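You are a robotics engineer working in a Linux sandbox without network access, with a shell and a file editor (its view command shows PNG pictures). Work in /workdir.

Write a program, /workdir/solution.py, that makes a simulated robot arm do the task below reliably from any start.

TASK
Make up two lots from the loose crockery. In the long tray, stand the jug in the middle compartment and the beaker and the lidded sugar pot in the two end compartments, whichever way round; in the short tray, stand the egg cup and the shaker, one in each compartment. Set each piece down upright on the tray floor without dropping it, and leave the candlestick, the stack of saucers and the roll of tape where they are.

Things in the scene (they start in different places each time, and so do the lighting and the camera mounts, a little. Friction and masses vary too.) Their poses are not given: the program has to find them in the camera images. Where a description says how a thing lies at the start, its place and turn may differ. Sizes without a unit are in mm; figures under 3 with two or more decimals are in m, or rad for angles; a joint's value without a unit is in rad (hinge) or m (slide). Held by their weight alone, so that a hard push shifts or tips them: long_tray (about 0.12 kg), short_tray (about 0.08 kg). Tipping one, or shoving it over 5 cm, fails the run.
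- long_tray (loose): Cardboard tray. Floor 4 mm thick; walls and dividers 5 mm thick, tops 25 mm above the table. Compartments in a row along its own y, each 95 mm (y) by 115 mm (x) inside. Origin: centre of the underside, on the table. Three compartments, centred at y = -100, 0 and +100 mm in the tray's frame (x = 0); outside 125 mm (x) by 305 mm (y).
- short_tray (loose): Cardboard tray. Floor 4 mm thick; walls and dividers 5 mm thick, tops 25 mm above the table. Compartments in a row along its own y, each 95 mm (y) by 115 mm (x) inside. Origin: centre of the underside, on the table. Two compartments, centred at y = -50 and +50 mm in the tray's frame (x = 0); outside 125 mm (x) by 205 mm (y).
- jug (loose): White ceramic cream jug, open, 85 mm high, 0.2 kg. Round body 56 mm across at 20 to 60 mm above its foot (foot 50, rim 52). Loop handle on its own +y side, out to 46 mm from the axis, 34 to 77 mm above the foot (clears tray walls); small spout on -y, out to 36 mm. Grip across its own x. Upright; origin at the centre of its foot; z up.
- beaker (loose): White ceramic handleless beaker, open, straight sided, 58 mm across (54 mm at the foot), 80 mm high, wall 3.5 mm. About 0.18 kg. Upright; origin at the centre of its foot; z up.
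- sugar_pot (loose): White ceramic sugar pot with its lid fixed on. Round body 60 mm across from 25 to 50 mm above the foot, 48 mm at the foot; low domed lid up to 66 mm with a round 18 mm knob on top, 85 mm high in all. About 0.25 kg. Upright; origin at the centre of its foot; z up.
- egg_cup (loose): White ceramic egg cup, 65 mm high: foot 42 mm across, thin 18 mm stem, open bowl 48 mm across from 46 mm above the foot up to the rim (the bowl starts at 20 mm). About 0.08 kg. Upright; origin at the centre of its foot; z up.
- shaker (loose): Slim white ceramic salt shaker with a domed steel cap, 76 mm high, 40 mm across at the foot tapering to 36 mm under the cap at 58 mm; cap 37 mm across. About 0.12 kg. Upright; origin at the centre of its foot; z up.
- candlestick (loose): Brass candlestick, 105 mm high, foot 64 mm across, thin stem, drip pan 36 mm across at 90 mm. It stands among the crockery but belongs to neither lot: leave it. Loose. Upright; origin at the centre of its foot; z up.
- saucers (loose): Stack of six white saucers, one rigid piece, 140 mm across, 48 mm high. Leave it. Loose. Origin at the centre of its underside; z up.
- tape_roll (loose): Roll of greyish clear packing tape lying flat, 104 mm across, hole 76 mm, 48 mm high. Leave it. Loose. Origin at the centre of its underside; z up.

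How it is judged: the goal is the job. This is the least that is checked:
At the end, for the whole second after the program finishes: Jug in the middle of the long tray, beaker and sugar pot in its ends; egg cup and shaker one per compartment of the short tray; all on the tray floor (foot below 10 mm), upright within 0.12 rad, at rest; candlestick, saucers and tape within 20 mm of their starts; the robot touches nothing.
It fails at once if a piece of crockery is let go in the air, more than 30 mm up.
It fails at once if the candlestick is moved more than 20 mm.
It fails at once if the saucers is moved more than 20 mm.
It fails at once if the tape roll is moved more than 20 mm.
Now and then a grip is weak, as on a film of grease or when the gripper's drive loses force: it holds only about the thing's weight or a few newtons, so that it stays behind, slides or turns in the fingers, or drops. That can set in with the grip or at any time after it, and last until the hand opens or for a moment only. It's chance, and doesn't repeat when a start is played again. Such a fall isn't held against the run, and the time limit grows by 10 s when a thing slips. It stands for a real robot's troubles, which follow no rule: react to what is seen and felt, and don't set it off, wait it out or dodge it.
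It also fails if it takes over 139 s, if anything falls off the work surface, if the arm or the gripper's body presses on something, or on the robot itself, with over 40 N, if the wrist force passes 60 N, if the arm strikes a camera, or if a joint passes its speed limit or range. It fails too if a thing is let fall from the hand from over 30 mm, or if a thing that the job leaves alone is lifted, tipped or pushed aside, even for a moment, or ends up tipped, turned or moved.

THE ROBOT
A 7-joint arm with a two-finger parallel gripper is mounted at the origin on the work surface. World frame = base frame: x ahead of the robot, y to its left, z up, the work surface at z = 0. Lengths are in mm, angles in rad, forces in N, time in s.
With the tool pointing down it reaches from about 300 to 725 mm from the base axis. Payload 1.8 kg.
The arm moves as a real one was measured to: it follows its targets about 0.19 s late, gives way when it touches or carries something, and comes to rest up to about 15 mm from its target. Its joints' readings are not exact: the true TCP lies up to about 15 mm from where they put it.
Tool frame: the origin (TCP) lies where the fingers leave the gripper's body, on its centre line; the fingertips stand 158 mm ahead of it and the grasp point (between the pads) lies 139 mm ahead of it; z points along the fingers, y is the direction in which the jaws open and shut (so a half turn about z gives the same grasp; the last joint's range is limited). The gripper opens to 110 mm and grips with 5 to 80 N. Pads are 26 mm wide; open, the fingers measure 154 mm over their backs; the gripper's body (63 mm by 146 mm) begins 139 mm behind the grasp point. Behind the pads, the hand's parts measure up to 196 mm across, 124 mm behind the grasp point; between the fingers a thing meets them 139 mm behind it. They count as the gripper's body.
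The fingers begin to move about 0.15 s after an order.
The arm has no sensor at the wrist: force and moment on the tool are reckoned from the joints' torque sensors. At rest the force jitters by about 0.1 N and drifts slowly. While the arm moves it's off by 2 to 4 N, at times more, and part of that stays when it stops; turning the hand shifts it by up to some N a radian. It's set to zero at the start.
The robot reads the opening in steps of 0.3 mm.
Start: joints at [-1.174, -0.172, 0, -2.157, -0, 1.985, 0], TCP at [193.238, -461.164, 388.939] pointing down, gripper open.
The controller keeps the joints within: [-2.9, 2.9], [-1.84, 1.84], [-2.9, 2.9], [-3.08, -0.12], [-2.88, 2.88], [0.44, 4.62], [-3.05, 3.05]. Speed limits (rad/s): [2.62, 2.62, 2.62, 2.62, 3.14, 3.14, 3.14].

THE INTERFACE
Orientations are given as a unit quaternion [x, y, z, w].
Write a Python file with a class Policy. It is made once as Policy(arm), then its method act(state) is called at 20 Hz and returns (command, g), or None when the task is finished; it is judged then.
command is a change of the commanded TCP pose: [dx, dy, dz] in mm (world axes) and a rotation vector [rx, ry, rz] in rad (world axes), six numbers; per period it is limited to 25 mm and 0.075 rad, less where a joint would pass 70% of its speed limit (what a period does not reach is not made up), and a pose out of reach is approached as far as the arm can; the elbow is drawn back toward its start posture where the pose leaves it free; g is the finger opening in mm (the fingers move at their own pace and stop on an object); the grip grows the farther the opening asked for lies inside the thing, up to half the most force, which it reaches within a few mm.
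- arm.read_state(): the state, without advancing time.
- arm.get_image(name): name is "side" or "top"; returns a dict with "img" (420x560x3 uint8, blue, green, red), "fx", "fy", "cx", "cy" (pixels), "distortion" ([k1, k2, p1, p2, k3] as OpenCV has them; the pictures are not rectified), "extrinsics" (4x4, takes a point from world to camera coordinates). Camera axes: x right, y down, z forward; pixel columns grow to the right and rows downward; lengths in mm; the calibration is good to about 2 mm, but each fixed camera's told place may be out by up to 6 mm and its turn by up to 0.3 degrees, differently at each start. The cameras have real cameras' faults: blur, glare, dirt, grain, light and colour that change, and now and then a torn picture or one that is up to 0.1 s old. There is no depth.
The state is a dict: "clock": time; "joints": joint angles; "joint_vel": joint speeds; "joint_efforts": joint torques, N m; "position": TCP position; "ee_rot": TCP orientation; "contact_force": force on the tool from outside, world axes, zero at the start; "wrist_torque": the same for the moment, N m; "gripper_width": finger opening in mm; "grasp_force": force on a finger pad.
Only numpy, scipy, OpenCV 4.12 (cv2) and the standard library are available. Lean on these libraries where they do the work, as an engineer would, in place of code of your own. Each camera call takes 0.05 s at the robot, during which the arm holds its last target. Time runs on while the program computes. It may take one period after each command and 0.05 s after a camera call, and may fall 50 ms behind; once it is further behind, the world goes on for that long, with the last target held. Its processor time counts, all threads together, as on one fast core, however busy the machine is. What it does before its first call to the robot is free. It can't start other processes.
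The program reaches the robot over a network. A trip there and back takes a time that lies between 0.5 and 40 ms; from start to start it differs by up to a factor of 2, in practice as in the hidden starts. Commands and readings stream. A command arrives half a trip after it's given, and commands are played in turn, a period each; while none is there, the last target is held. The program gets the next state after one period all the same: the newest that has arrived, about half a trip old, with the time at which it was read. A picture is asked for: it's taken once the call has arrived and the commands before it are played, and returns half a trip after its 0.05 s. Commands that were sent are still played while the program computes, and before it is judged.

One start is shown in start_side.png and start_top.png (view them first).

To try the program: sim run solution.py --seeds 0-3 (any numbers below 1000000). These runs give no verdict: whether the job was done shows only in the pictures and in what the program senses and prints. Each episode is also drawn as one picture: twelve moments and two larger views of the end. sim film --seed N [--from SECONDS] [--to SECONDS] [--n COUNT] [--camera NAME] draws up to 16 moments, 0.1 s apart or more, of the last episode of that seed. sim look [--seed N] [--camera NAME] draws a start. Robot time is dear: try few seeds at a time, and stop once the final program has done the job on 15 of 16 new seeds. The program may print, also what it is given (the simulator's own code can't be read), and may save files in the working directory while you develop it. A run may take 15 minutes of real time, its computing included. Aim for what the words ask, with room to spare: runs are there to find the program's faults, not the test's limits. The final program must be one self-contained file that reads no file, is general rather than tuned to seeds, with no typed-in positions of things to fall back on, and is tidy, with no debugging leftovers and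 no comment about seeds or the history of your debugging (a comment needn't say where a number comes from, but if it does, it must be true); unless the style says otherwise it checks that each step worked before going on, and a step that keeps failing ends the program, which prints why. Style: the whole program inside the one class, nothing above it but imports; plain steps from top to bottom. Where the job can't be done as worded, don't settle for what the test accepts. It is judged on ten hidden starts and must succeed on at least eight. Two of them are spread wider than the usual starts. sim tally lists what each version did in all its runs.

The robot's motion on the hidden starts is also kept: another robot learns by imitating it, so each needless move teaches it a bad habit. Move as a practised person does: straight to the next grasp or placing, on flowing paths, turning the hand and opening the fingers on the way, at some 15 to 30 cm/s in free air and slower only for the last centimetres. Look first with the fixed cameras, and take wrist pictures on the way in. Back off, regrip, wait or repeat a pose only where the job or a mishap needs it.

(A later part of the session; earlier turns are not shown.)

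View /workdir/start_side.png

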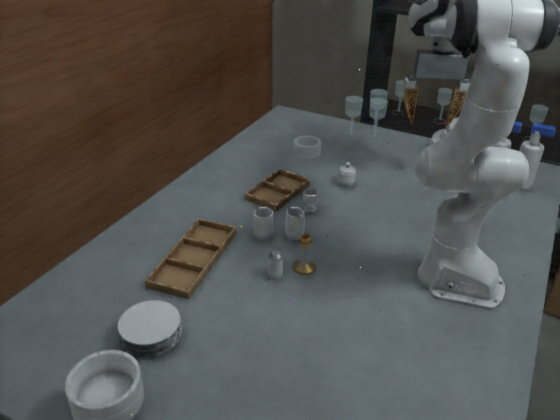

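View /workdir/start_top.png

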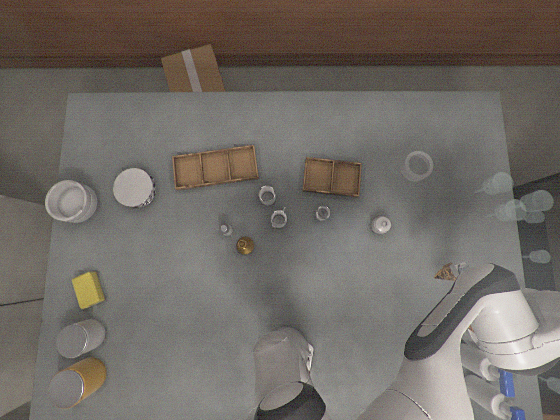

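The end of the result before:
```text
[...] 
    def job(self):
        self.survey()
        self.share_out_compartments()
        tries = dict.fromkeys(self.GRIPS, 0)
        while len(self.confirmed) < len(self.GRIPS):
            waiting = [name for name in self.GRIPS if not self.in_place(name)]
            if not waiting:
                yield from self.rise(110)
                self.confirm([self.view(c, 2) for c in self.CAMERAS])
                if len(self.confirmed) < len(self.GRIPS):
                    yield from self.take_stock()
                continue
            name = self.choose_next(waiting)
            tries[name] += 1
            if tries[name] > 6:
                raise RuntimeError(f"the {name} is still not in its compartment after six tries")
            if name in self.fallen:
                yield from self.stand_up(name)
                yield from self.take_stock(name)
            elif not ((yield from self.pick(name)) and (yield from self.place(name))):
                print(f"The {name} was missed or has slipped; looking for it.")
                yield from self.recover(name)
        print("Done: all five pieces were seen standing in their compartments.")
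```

```bash
cd /workdir && sim run solution.py --seeds 200-203 2>&1 | cut -c1-220
```

```text
seed 200: ran (38.81 s, 1.34 s of it while the program computed)
  peaks (forces smoothed over 0.04 s; joint_speed as a share of its limit): {'wrist_N': 6.72, 'joint_speed': 0.44}
  printed:
    Done: all five pieces were seen standing in their compartments.
seed 201: ran (37.55 s, 1.29 s of it while the program computed)
  peaks (forces smoothed over 0.04 s; joint_speed as a share of its limit): {'wrist_N': 7.1, 'joint_speed': 0.36}
  printed:
    Done: all five pieces were seen standing in their compartments.
seed 202: ran (36.97 s, 1.3 s of it while the program computed)
  peaks (forces smoothed over 0.04 s; joint_speed as a share of its limit): {'wrist_N': 4.7, 'joint_speed': 0.41}
  printed:
    Done: all five pieces were seen standing in their compartments.
seed 203: ran (38.22 s, 1.34 s of it while the program computed)
  peaks (forces smoothed over 0.04 s; joint_speed as a share of its limit): {'wrist_N': 5.62, 'joint_speed': 0.45}
  printed:
    Done: all five pieces were seen standing in their compartments.
seed 200 drawn, picture: /workdir/pics/film_79_200.png
seed 201 drawn, picture: /workdir/pics/film_79_201.png
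seed 202 drawn, picture: /workdir/pics/film_79_202.png
seed 203 drawn, picture: /workdir/pics/film_79_203.png
4 run
```

View /workdir/pics/film_79_200.png

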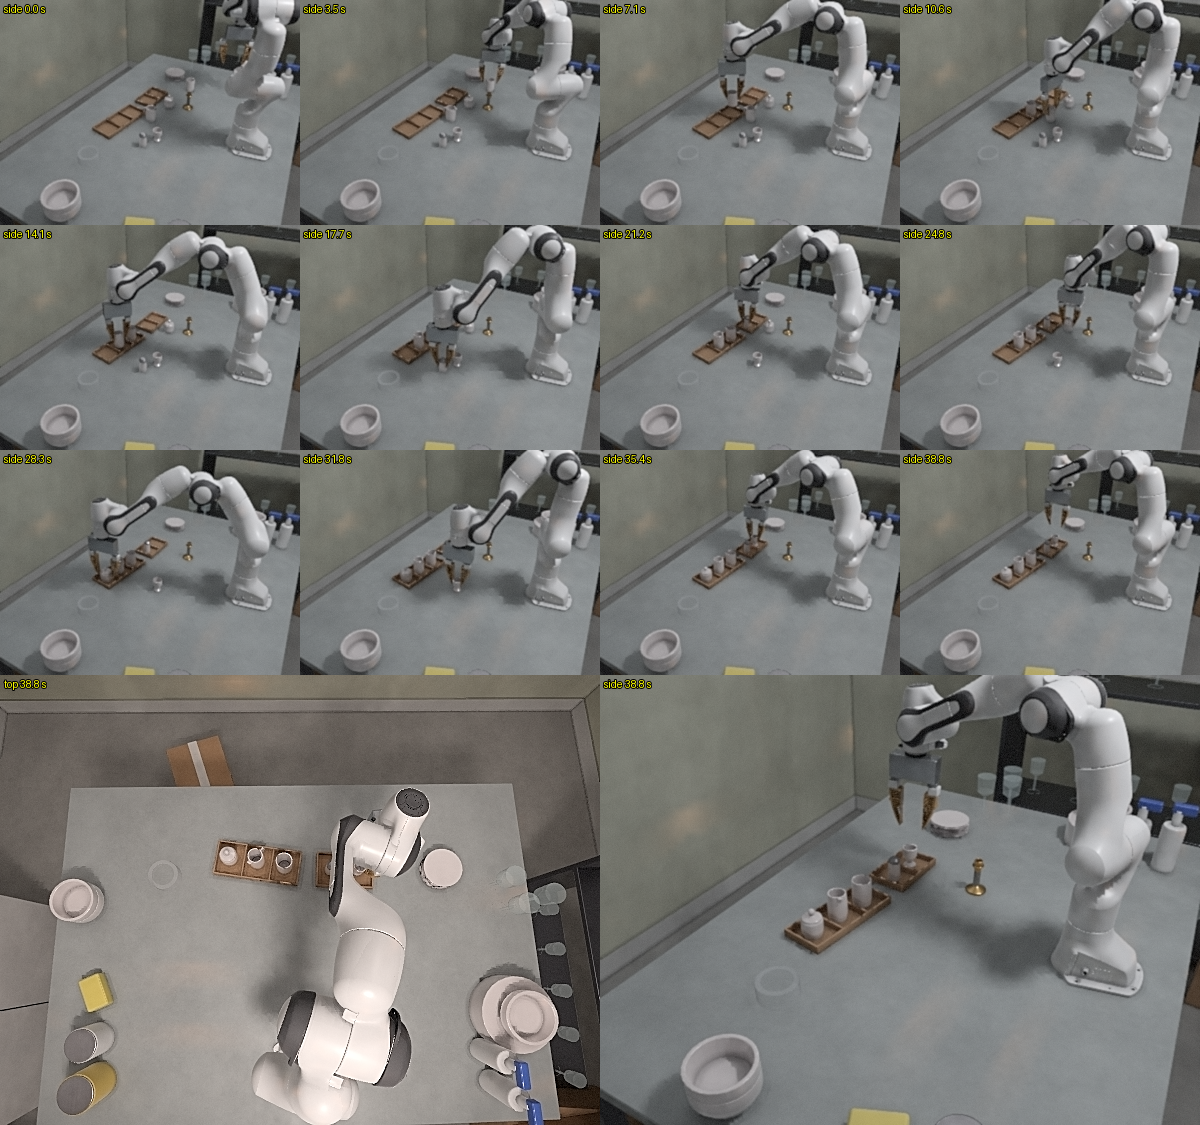

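```bash
cd /workdir && sim run solution.py --seeds 204-209 2>&1 | cut -c1-220
```

```text
seed 204: ran (38.11 s, 1.39 s of it while the program computed)
  peaks (forces smoothed over 0.04 s; joint_speed as a share of its limit): {'wrist_N': 5.96, 'joint_speed': 0.43}
  printed:
    Done: all five pieces were seen standing in their compartments.
seed 205: ran (36.78 s, 1.43 s of it while the program computed)
  peaks (forces smoothed over 0.04 s; joint_speed as a share of its limit): {'wrist_N': 5.99, 'joint_speed': 0.41}
  printed:
    Done: all five pieces were seen standing in their compartments.
seed 206: ran (44.33 s, 1.83 s of it while the program computed)
  peaks (forces smoothed over 0.04 s; joint_speed as a share of its limit): {'wrist_N': 6.71, 'joint_speed': 0.41}
  printed:
    The egg_cup was missed or has slipped; looking for it.
    Done: all five pieces were seen standing in their compartments.
seed 207: ran (36.56 s, 1.45 s of it while the program computed)
  peaks (forces smoothed over 0.04 s; joint_speed as a share of its limit): {'wrist_N': 5.52, 'joint_speed': 0.42}
  printed:
    Done: all five pieces were seen standing in their compartments.
seed 208: ran (44.42 s, 1.97 s of it while the program computed)
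  peaks (forces smoothed over 0.04 s; joint_speed as a share of its limit): {'wrist_N': 6.29, 'joint_speed': 0.41}
  printed:
    The jug was missed or has slipped; looking for it.
    Done: all five pieces were seen standing in their compartments.
seed 209: ran (39.49 s, 1.4 s of it while the program computed)
  peaks (forces smoothed over 0.04 s; joint_speed as a share of its limit): {'wrist_N': 4.05, 'joint_speed': 0.41}
  printed:
    The sugar_pot was missed or has slipped; looking for it.
    Done: all five pieces were seen standing in their compartments.
seed 204 drawn, picture: /workdir/pics/film_85_204.png
seed 205 drawn, picture: /workdir/pics/film_85_205.png
seed 206 drawn, picture: /workdir/pics/film_85_206.png
seed 207 drawn, picture: /workdir/pics/film_85_207.png
seed 208 drawn, picture: /workdir/pics/film_85_208.png
seed 209 drawn, picture: /workdir/pics/film_85_209.png
6 run
```

```bash
cd /workdir && cat > ends.py <<'E'
import cv2,sys,glob,numpy as np
rows=[]
for s in sys.argv[2:]:
    f=sorted(glob.glob('pics/film_*_%s.png'%s),key=lambda x:int(x.split('_')[1]))[-1]
    im=cv2.imread(f)
    a=im[675+110:675+320,120:500]; b=im[675+120:675+330,720:1100]
    r=cv2.resize(np.hstack([a,b]),None,fx=1.25,fy=1.25,interpolation=cv2.INTER_CUBIC)
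    cv2.putText(r,s,(5,20),0,0.7,(0,255,255),2); rows.append(r)
if len(rows)%2: rows.append(rows[0]*0)
cv2.imwrite(sys.argv[1],np.vstack([np.hstack(rows[i:i+2]) for i in range(0,len(rows),2)]))
E
python3 ends.py e0.png 200 201 202 203 204 205 206 207 208 209; sim tally | tail -3
```

View /workdir/e0.png

```text
version 14, devt.py: 2 runs, on seeds 23-24; peak wrist force 6 N, highest fall 4 mm, largest shift of a thing to be left alone 0 mm
version 15, cap.py: 30 runs, on seeds 100-129; peak wrist force 0 N, highest fall 0 mm, largest shift of a thing to be left alone 0 mm
version 16, solution.py as it stands: 10 runs, on seeds 200-209; peak wrist force 7 N, highest fall 0 mm, largest shift of a thing to be left alone 0 mm
```

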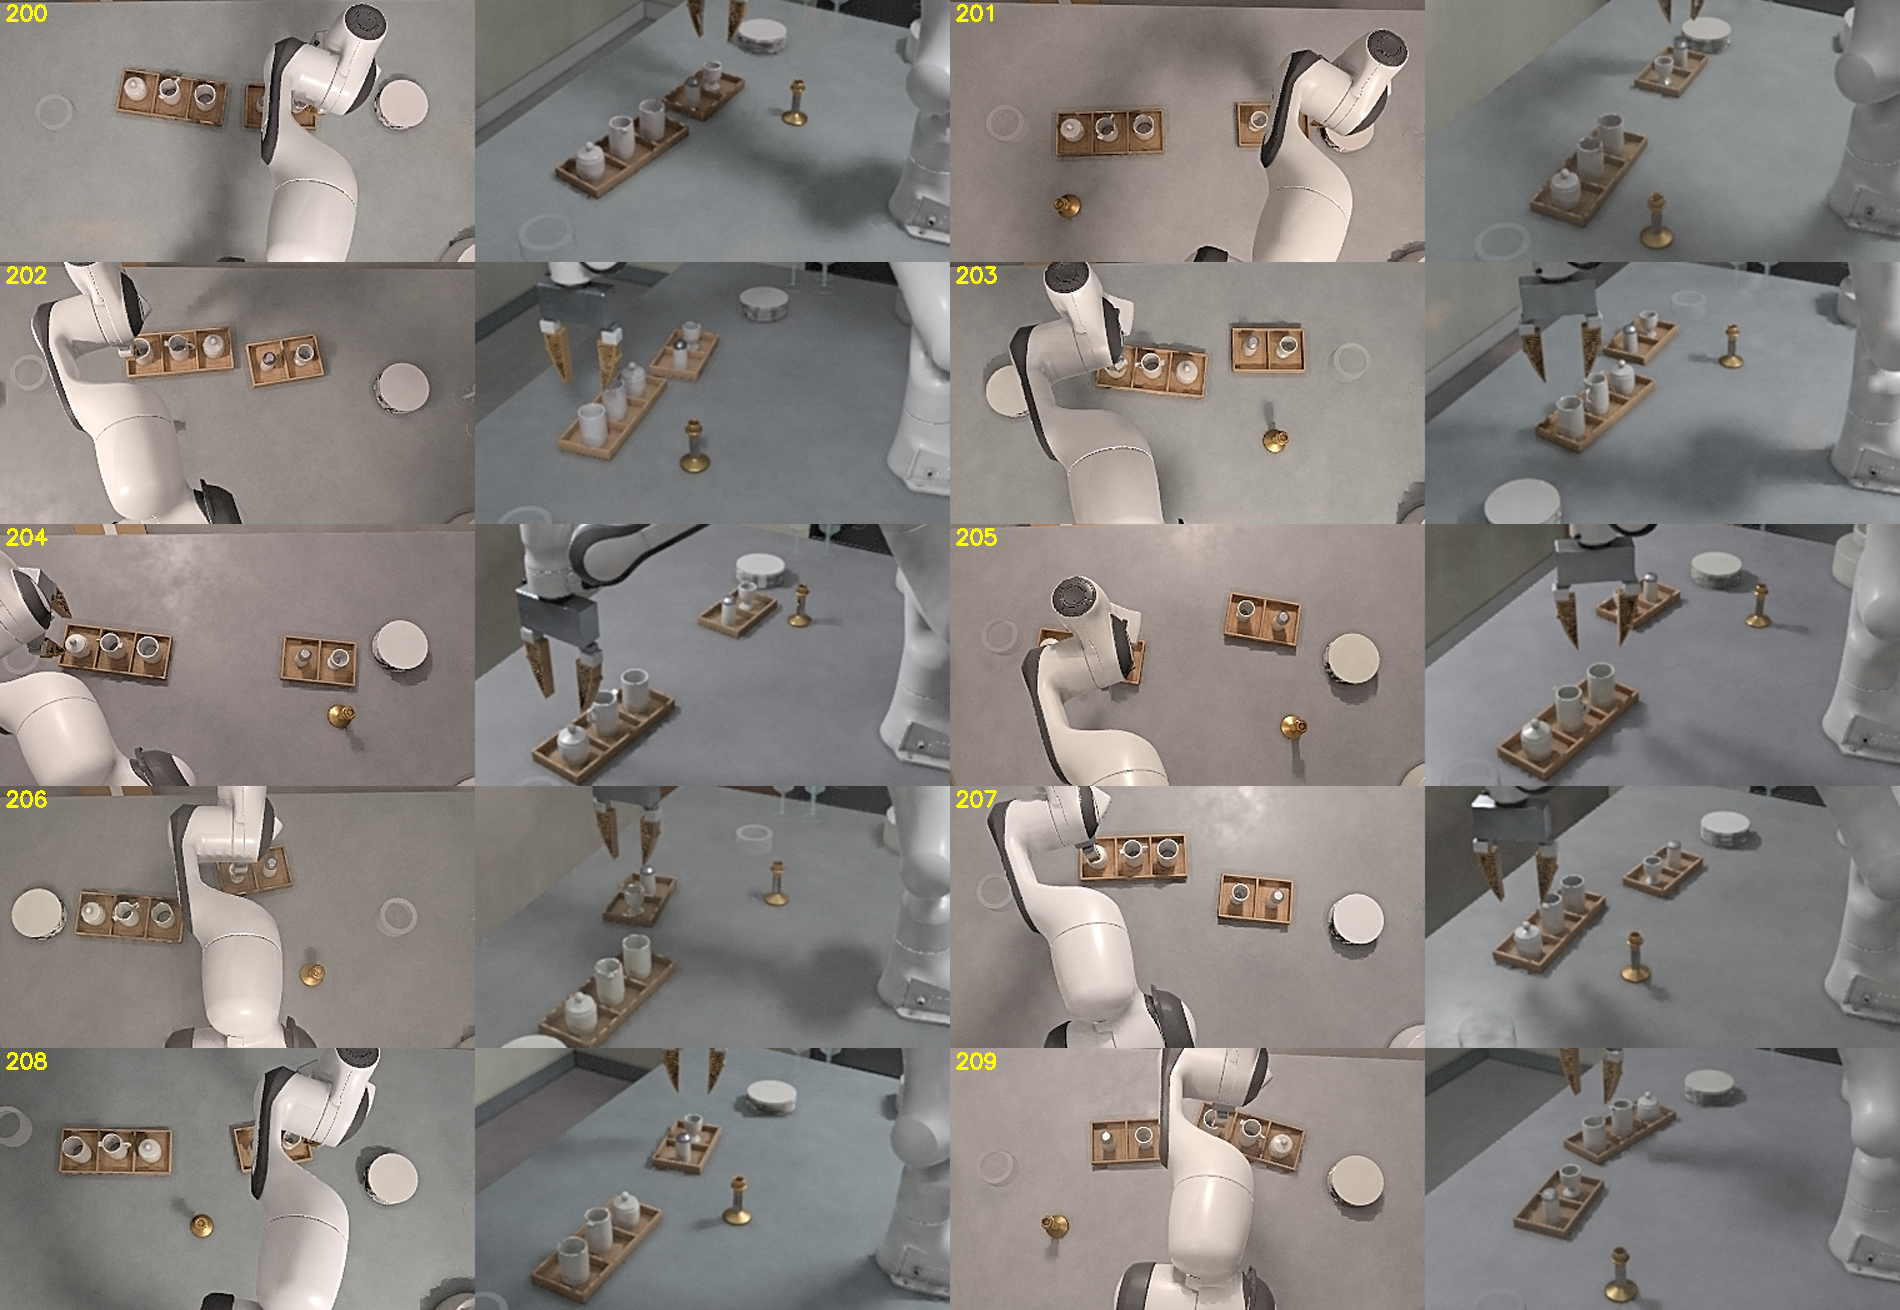

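```bash
cd /workdir && sim run solution.py --seeds 210-215 2>&1 | cut -c1-220; python3 ends.py e1.png 210 211 212 213 214 215; sim tally | tail -1
```

View /workdir/e1.png

```text
seed 210: ran (39.2 s, 1.28 s of it while the program computed)
  peaks (forces smoothed over 0.04 s; joint_speed as a share of its limit): {'wrist_N': 6.55, 'joint_speed': 0.44}
  printed:
    Done: all five pieces were seen standing in their compartments.
seed 211: ran (36.13 s, 1.23 s of it while the program computed)
  peaks (forces smoothed over 0.04 s; joint_speed as a share of its limit): {'wrist_N': 5.45, 'joint_speed': 0.4}
  printed:
    Done: all five pieces were seen standing in their compartments.
seed 212: ran (36.31 s, 1.27 s of it while the program computed)
  peaks (forces smoothed over 0.04 s; joint_speed as a share of its limit): {'wrist_N': 6.51, 'joint_speed': 0.43}
  printed:
    Done: all five pieces were seen standing in their compartments.
seed 213: ran (43.46 s, 1.49 s of it while the program computed)
  peaks (forces smoothed over 0.04 s; joint_speed as a share of its limit): {'wrist_N': 6.5, 'joint_speed': 0.41}
  printed:
    Done: all five pieces were seen standing in their compartments.
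seed 214: ran (36.83 s, 1.42 s of it while the program computed)
  peaks (forces smoothed over 0.04 s; joint_speed as a share of its limit): {'wrist_N': 5.16, 'joint_speed': 0.47}
  printed:
    Done: all five pieces were seen standing in their compartments.
seed 215: ran (38.7 s, 1.33 s of it while the program computed)
  peaks (forces smoothed over 0.04 s; joint_speed as a share of its limit): {'wrist_N': 5.58, 'joint_speed': 0.35}
  printed:
    Done: all five pieces were seen standing in their compartments.
seed 210 drawn, picture: /workdir/pics/film_91_210.png
seed 211 drawn, picture: /workdir/pics/film_91_211.png
seed 212 drawn, picture: /workdir/pics/film_91_212.png
seed 213 drawn, picture: /workdir/pics/film_91_213.png
seed 214 drawn, picture: /workdir/pics/film_91_214.png
seed 215 drawn, picture: /workdir/pics/film_91_215.png
6 run
version 16, solution.py as it stands: 16 runs, on seeds 200-215; peak wrist force 7 N, highest fall 0 mm, largest shift of a thing to be left alone 0 mm
```

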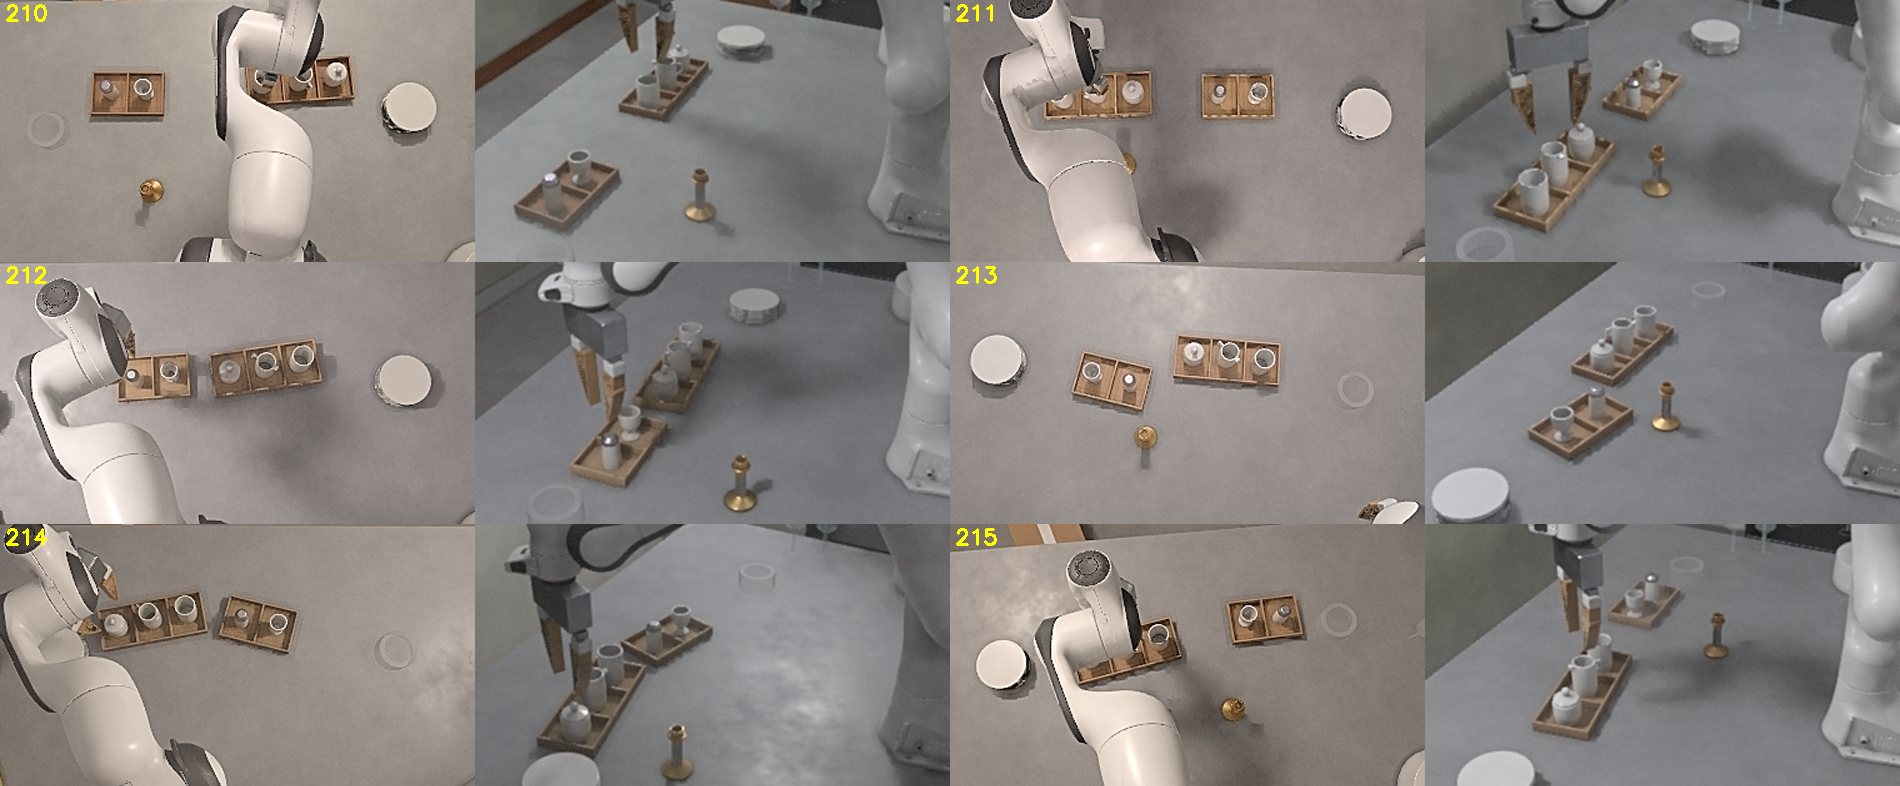

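View /workdir/pics/film_85_206.png

View /workdir/pics/film_85_208.png

View /workdir/pics/film_85_209.png

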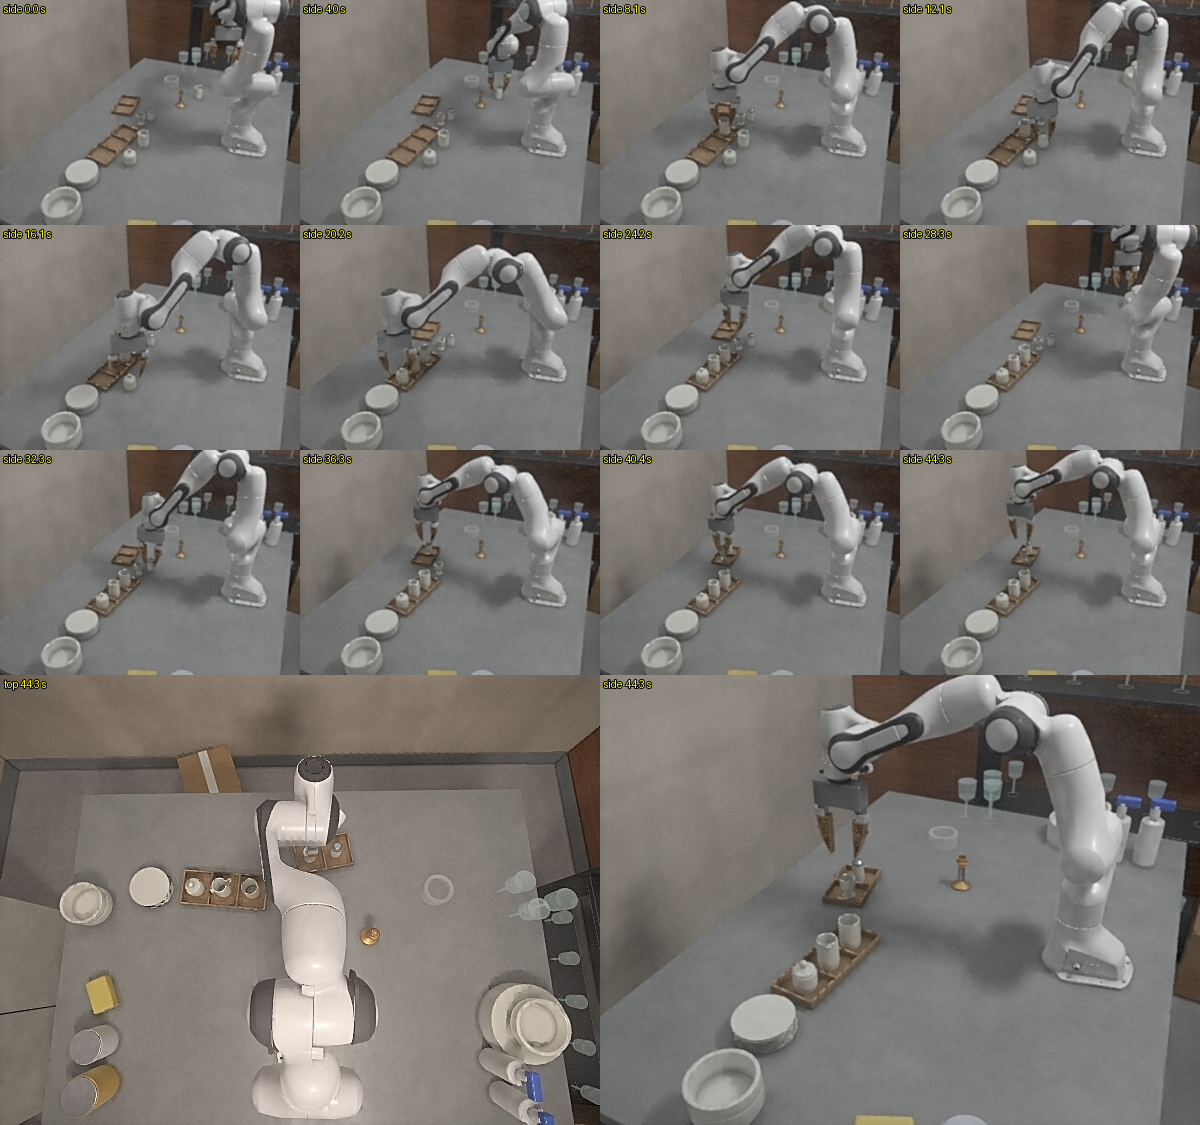

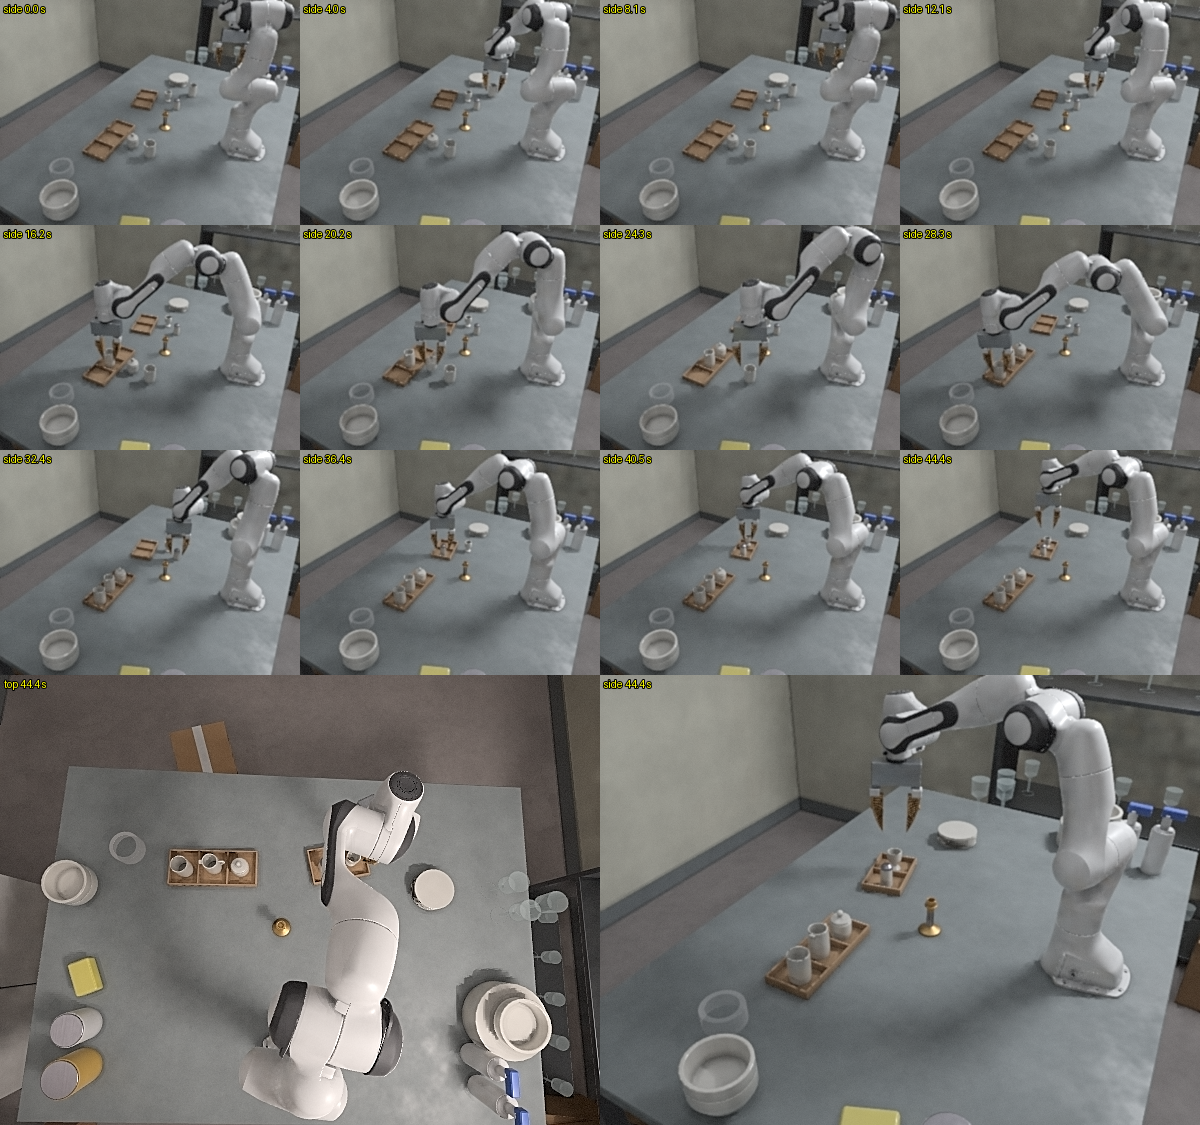

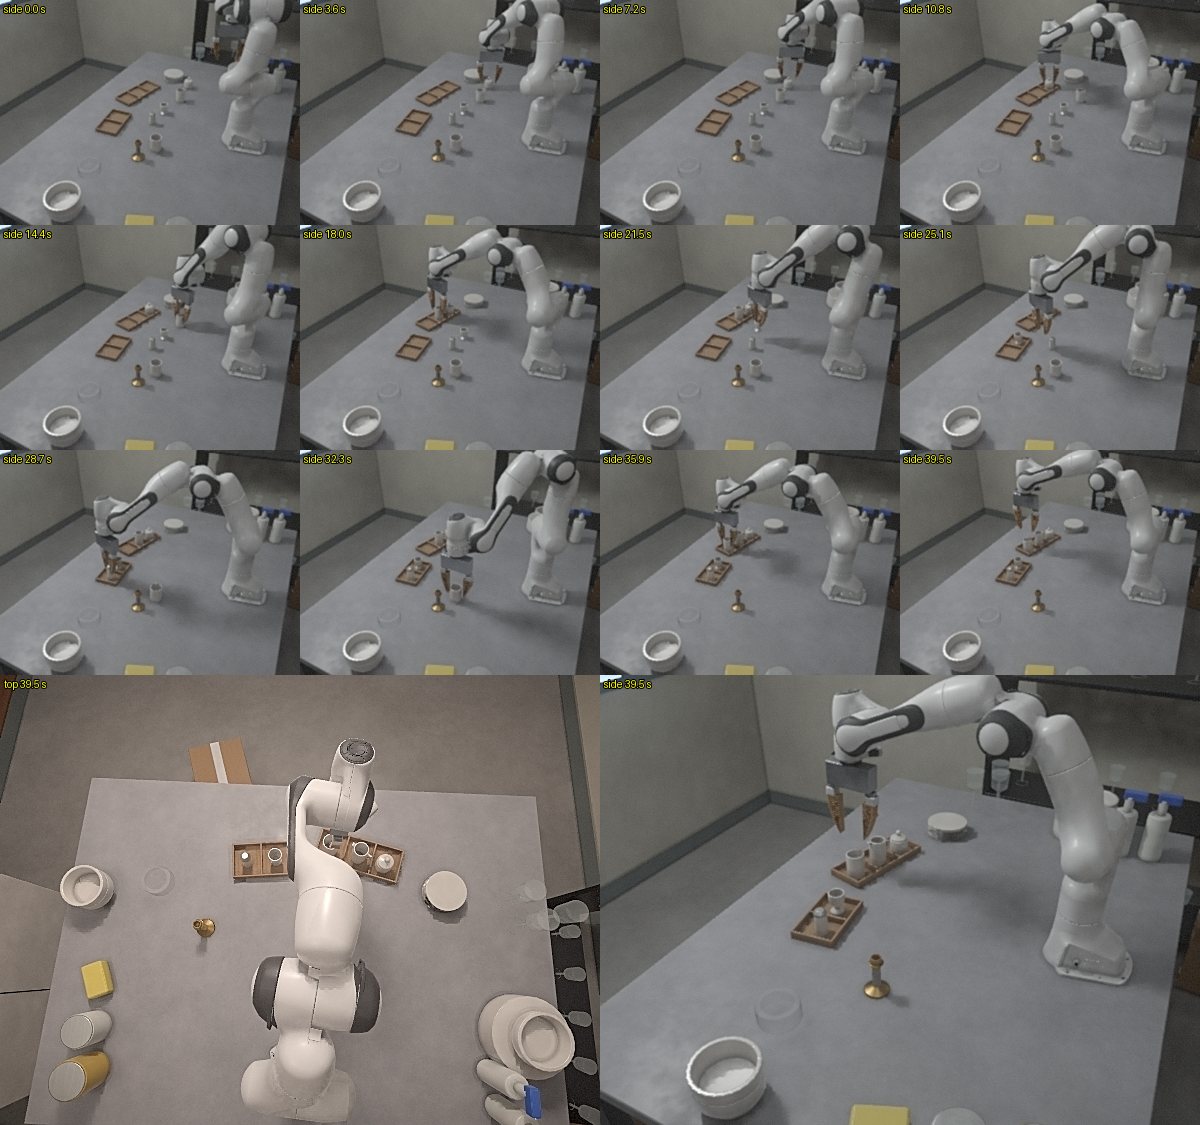

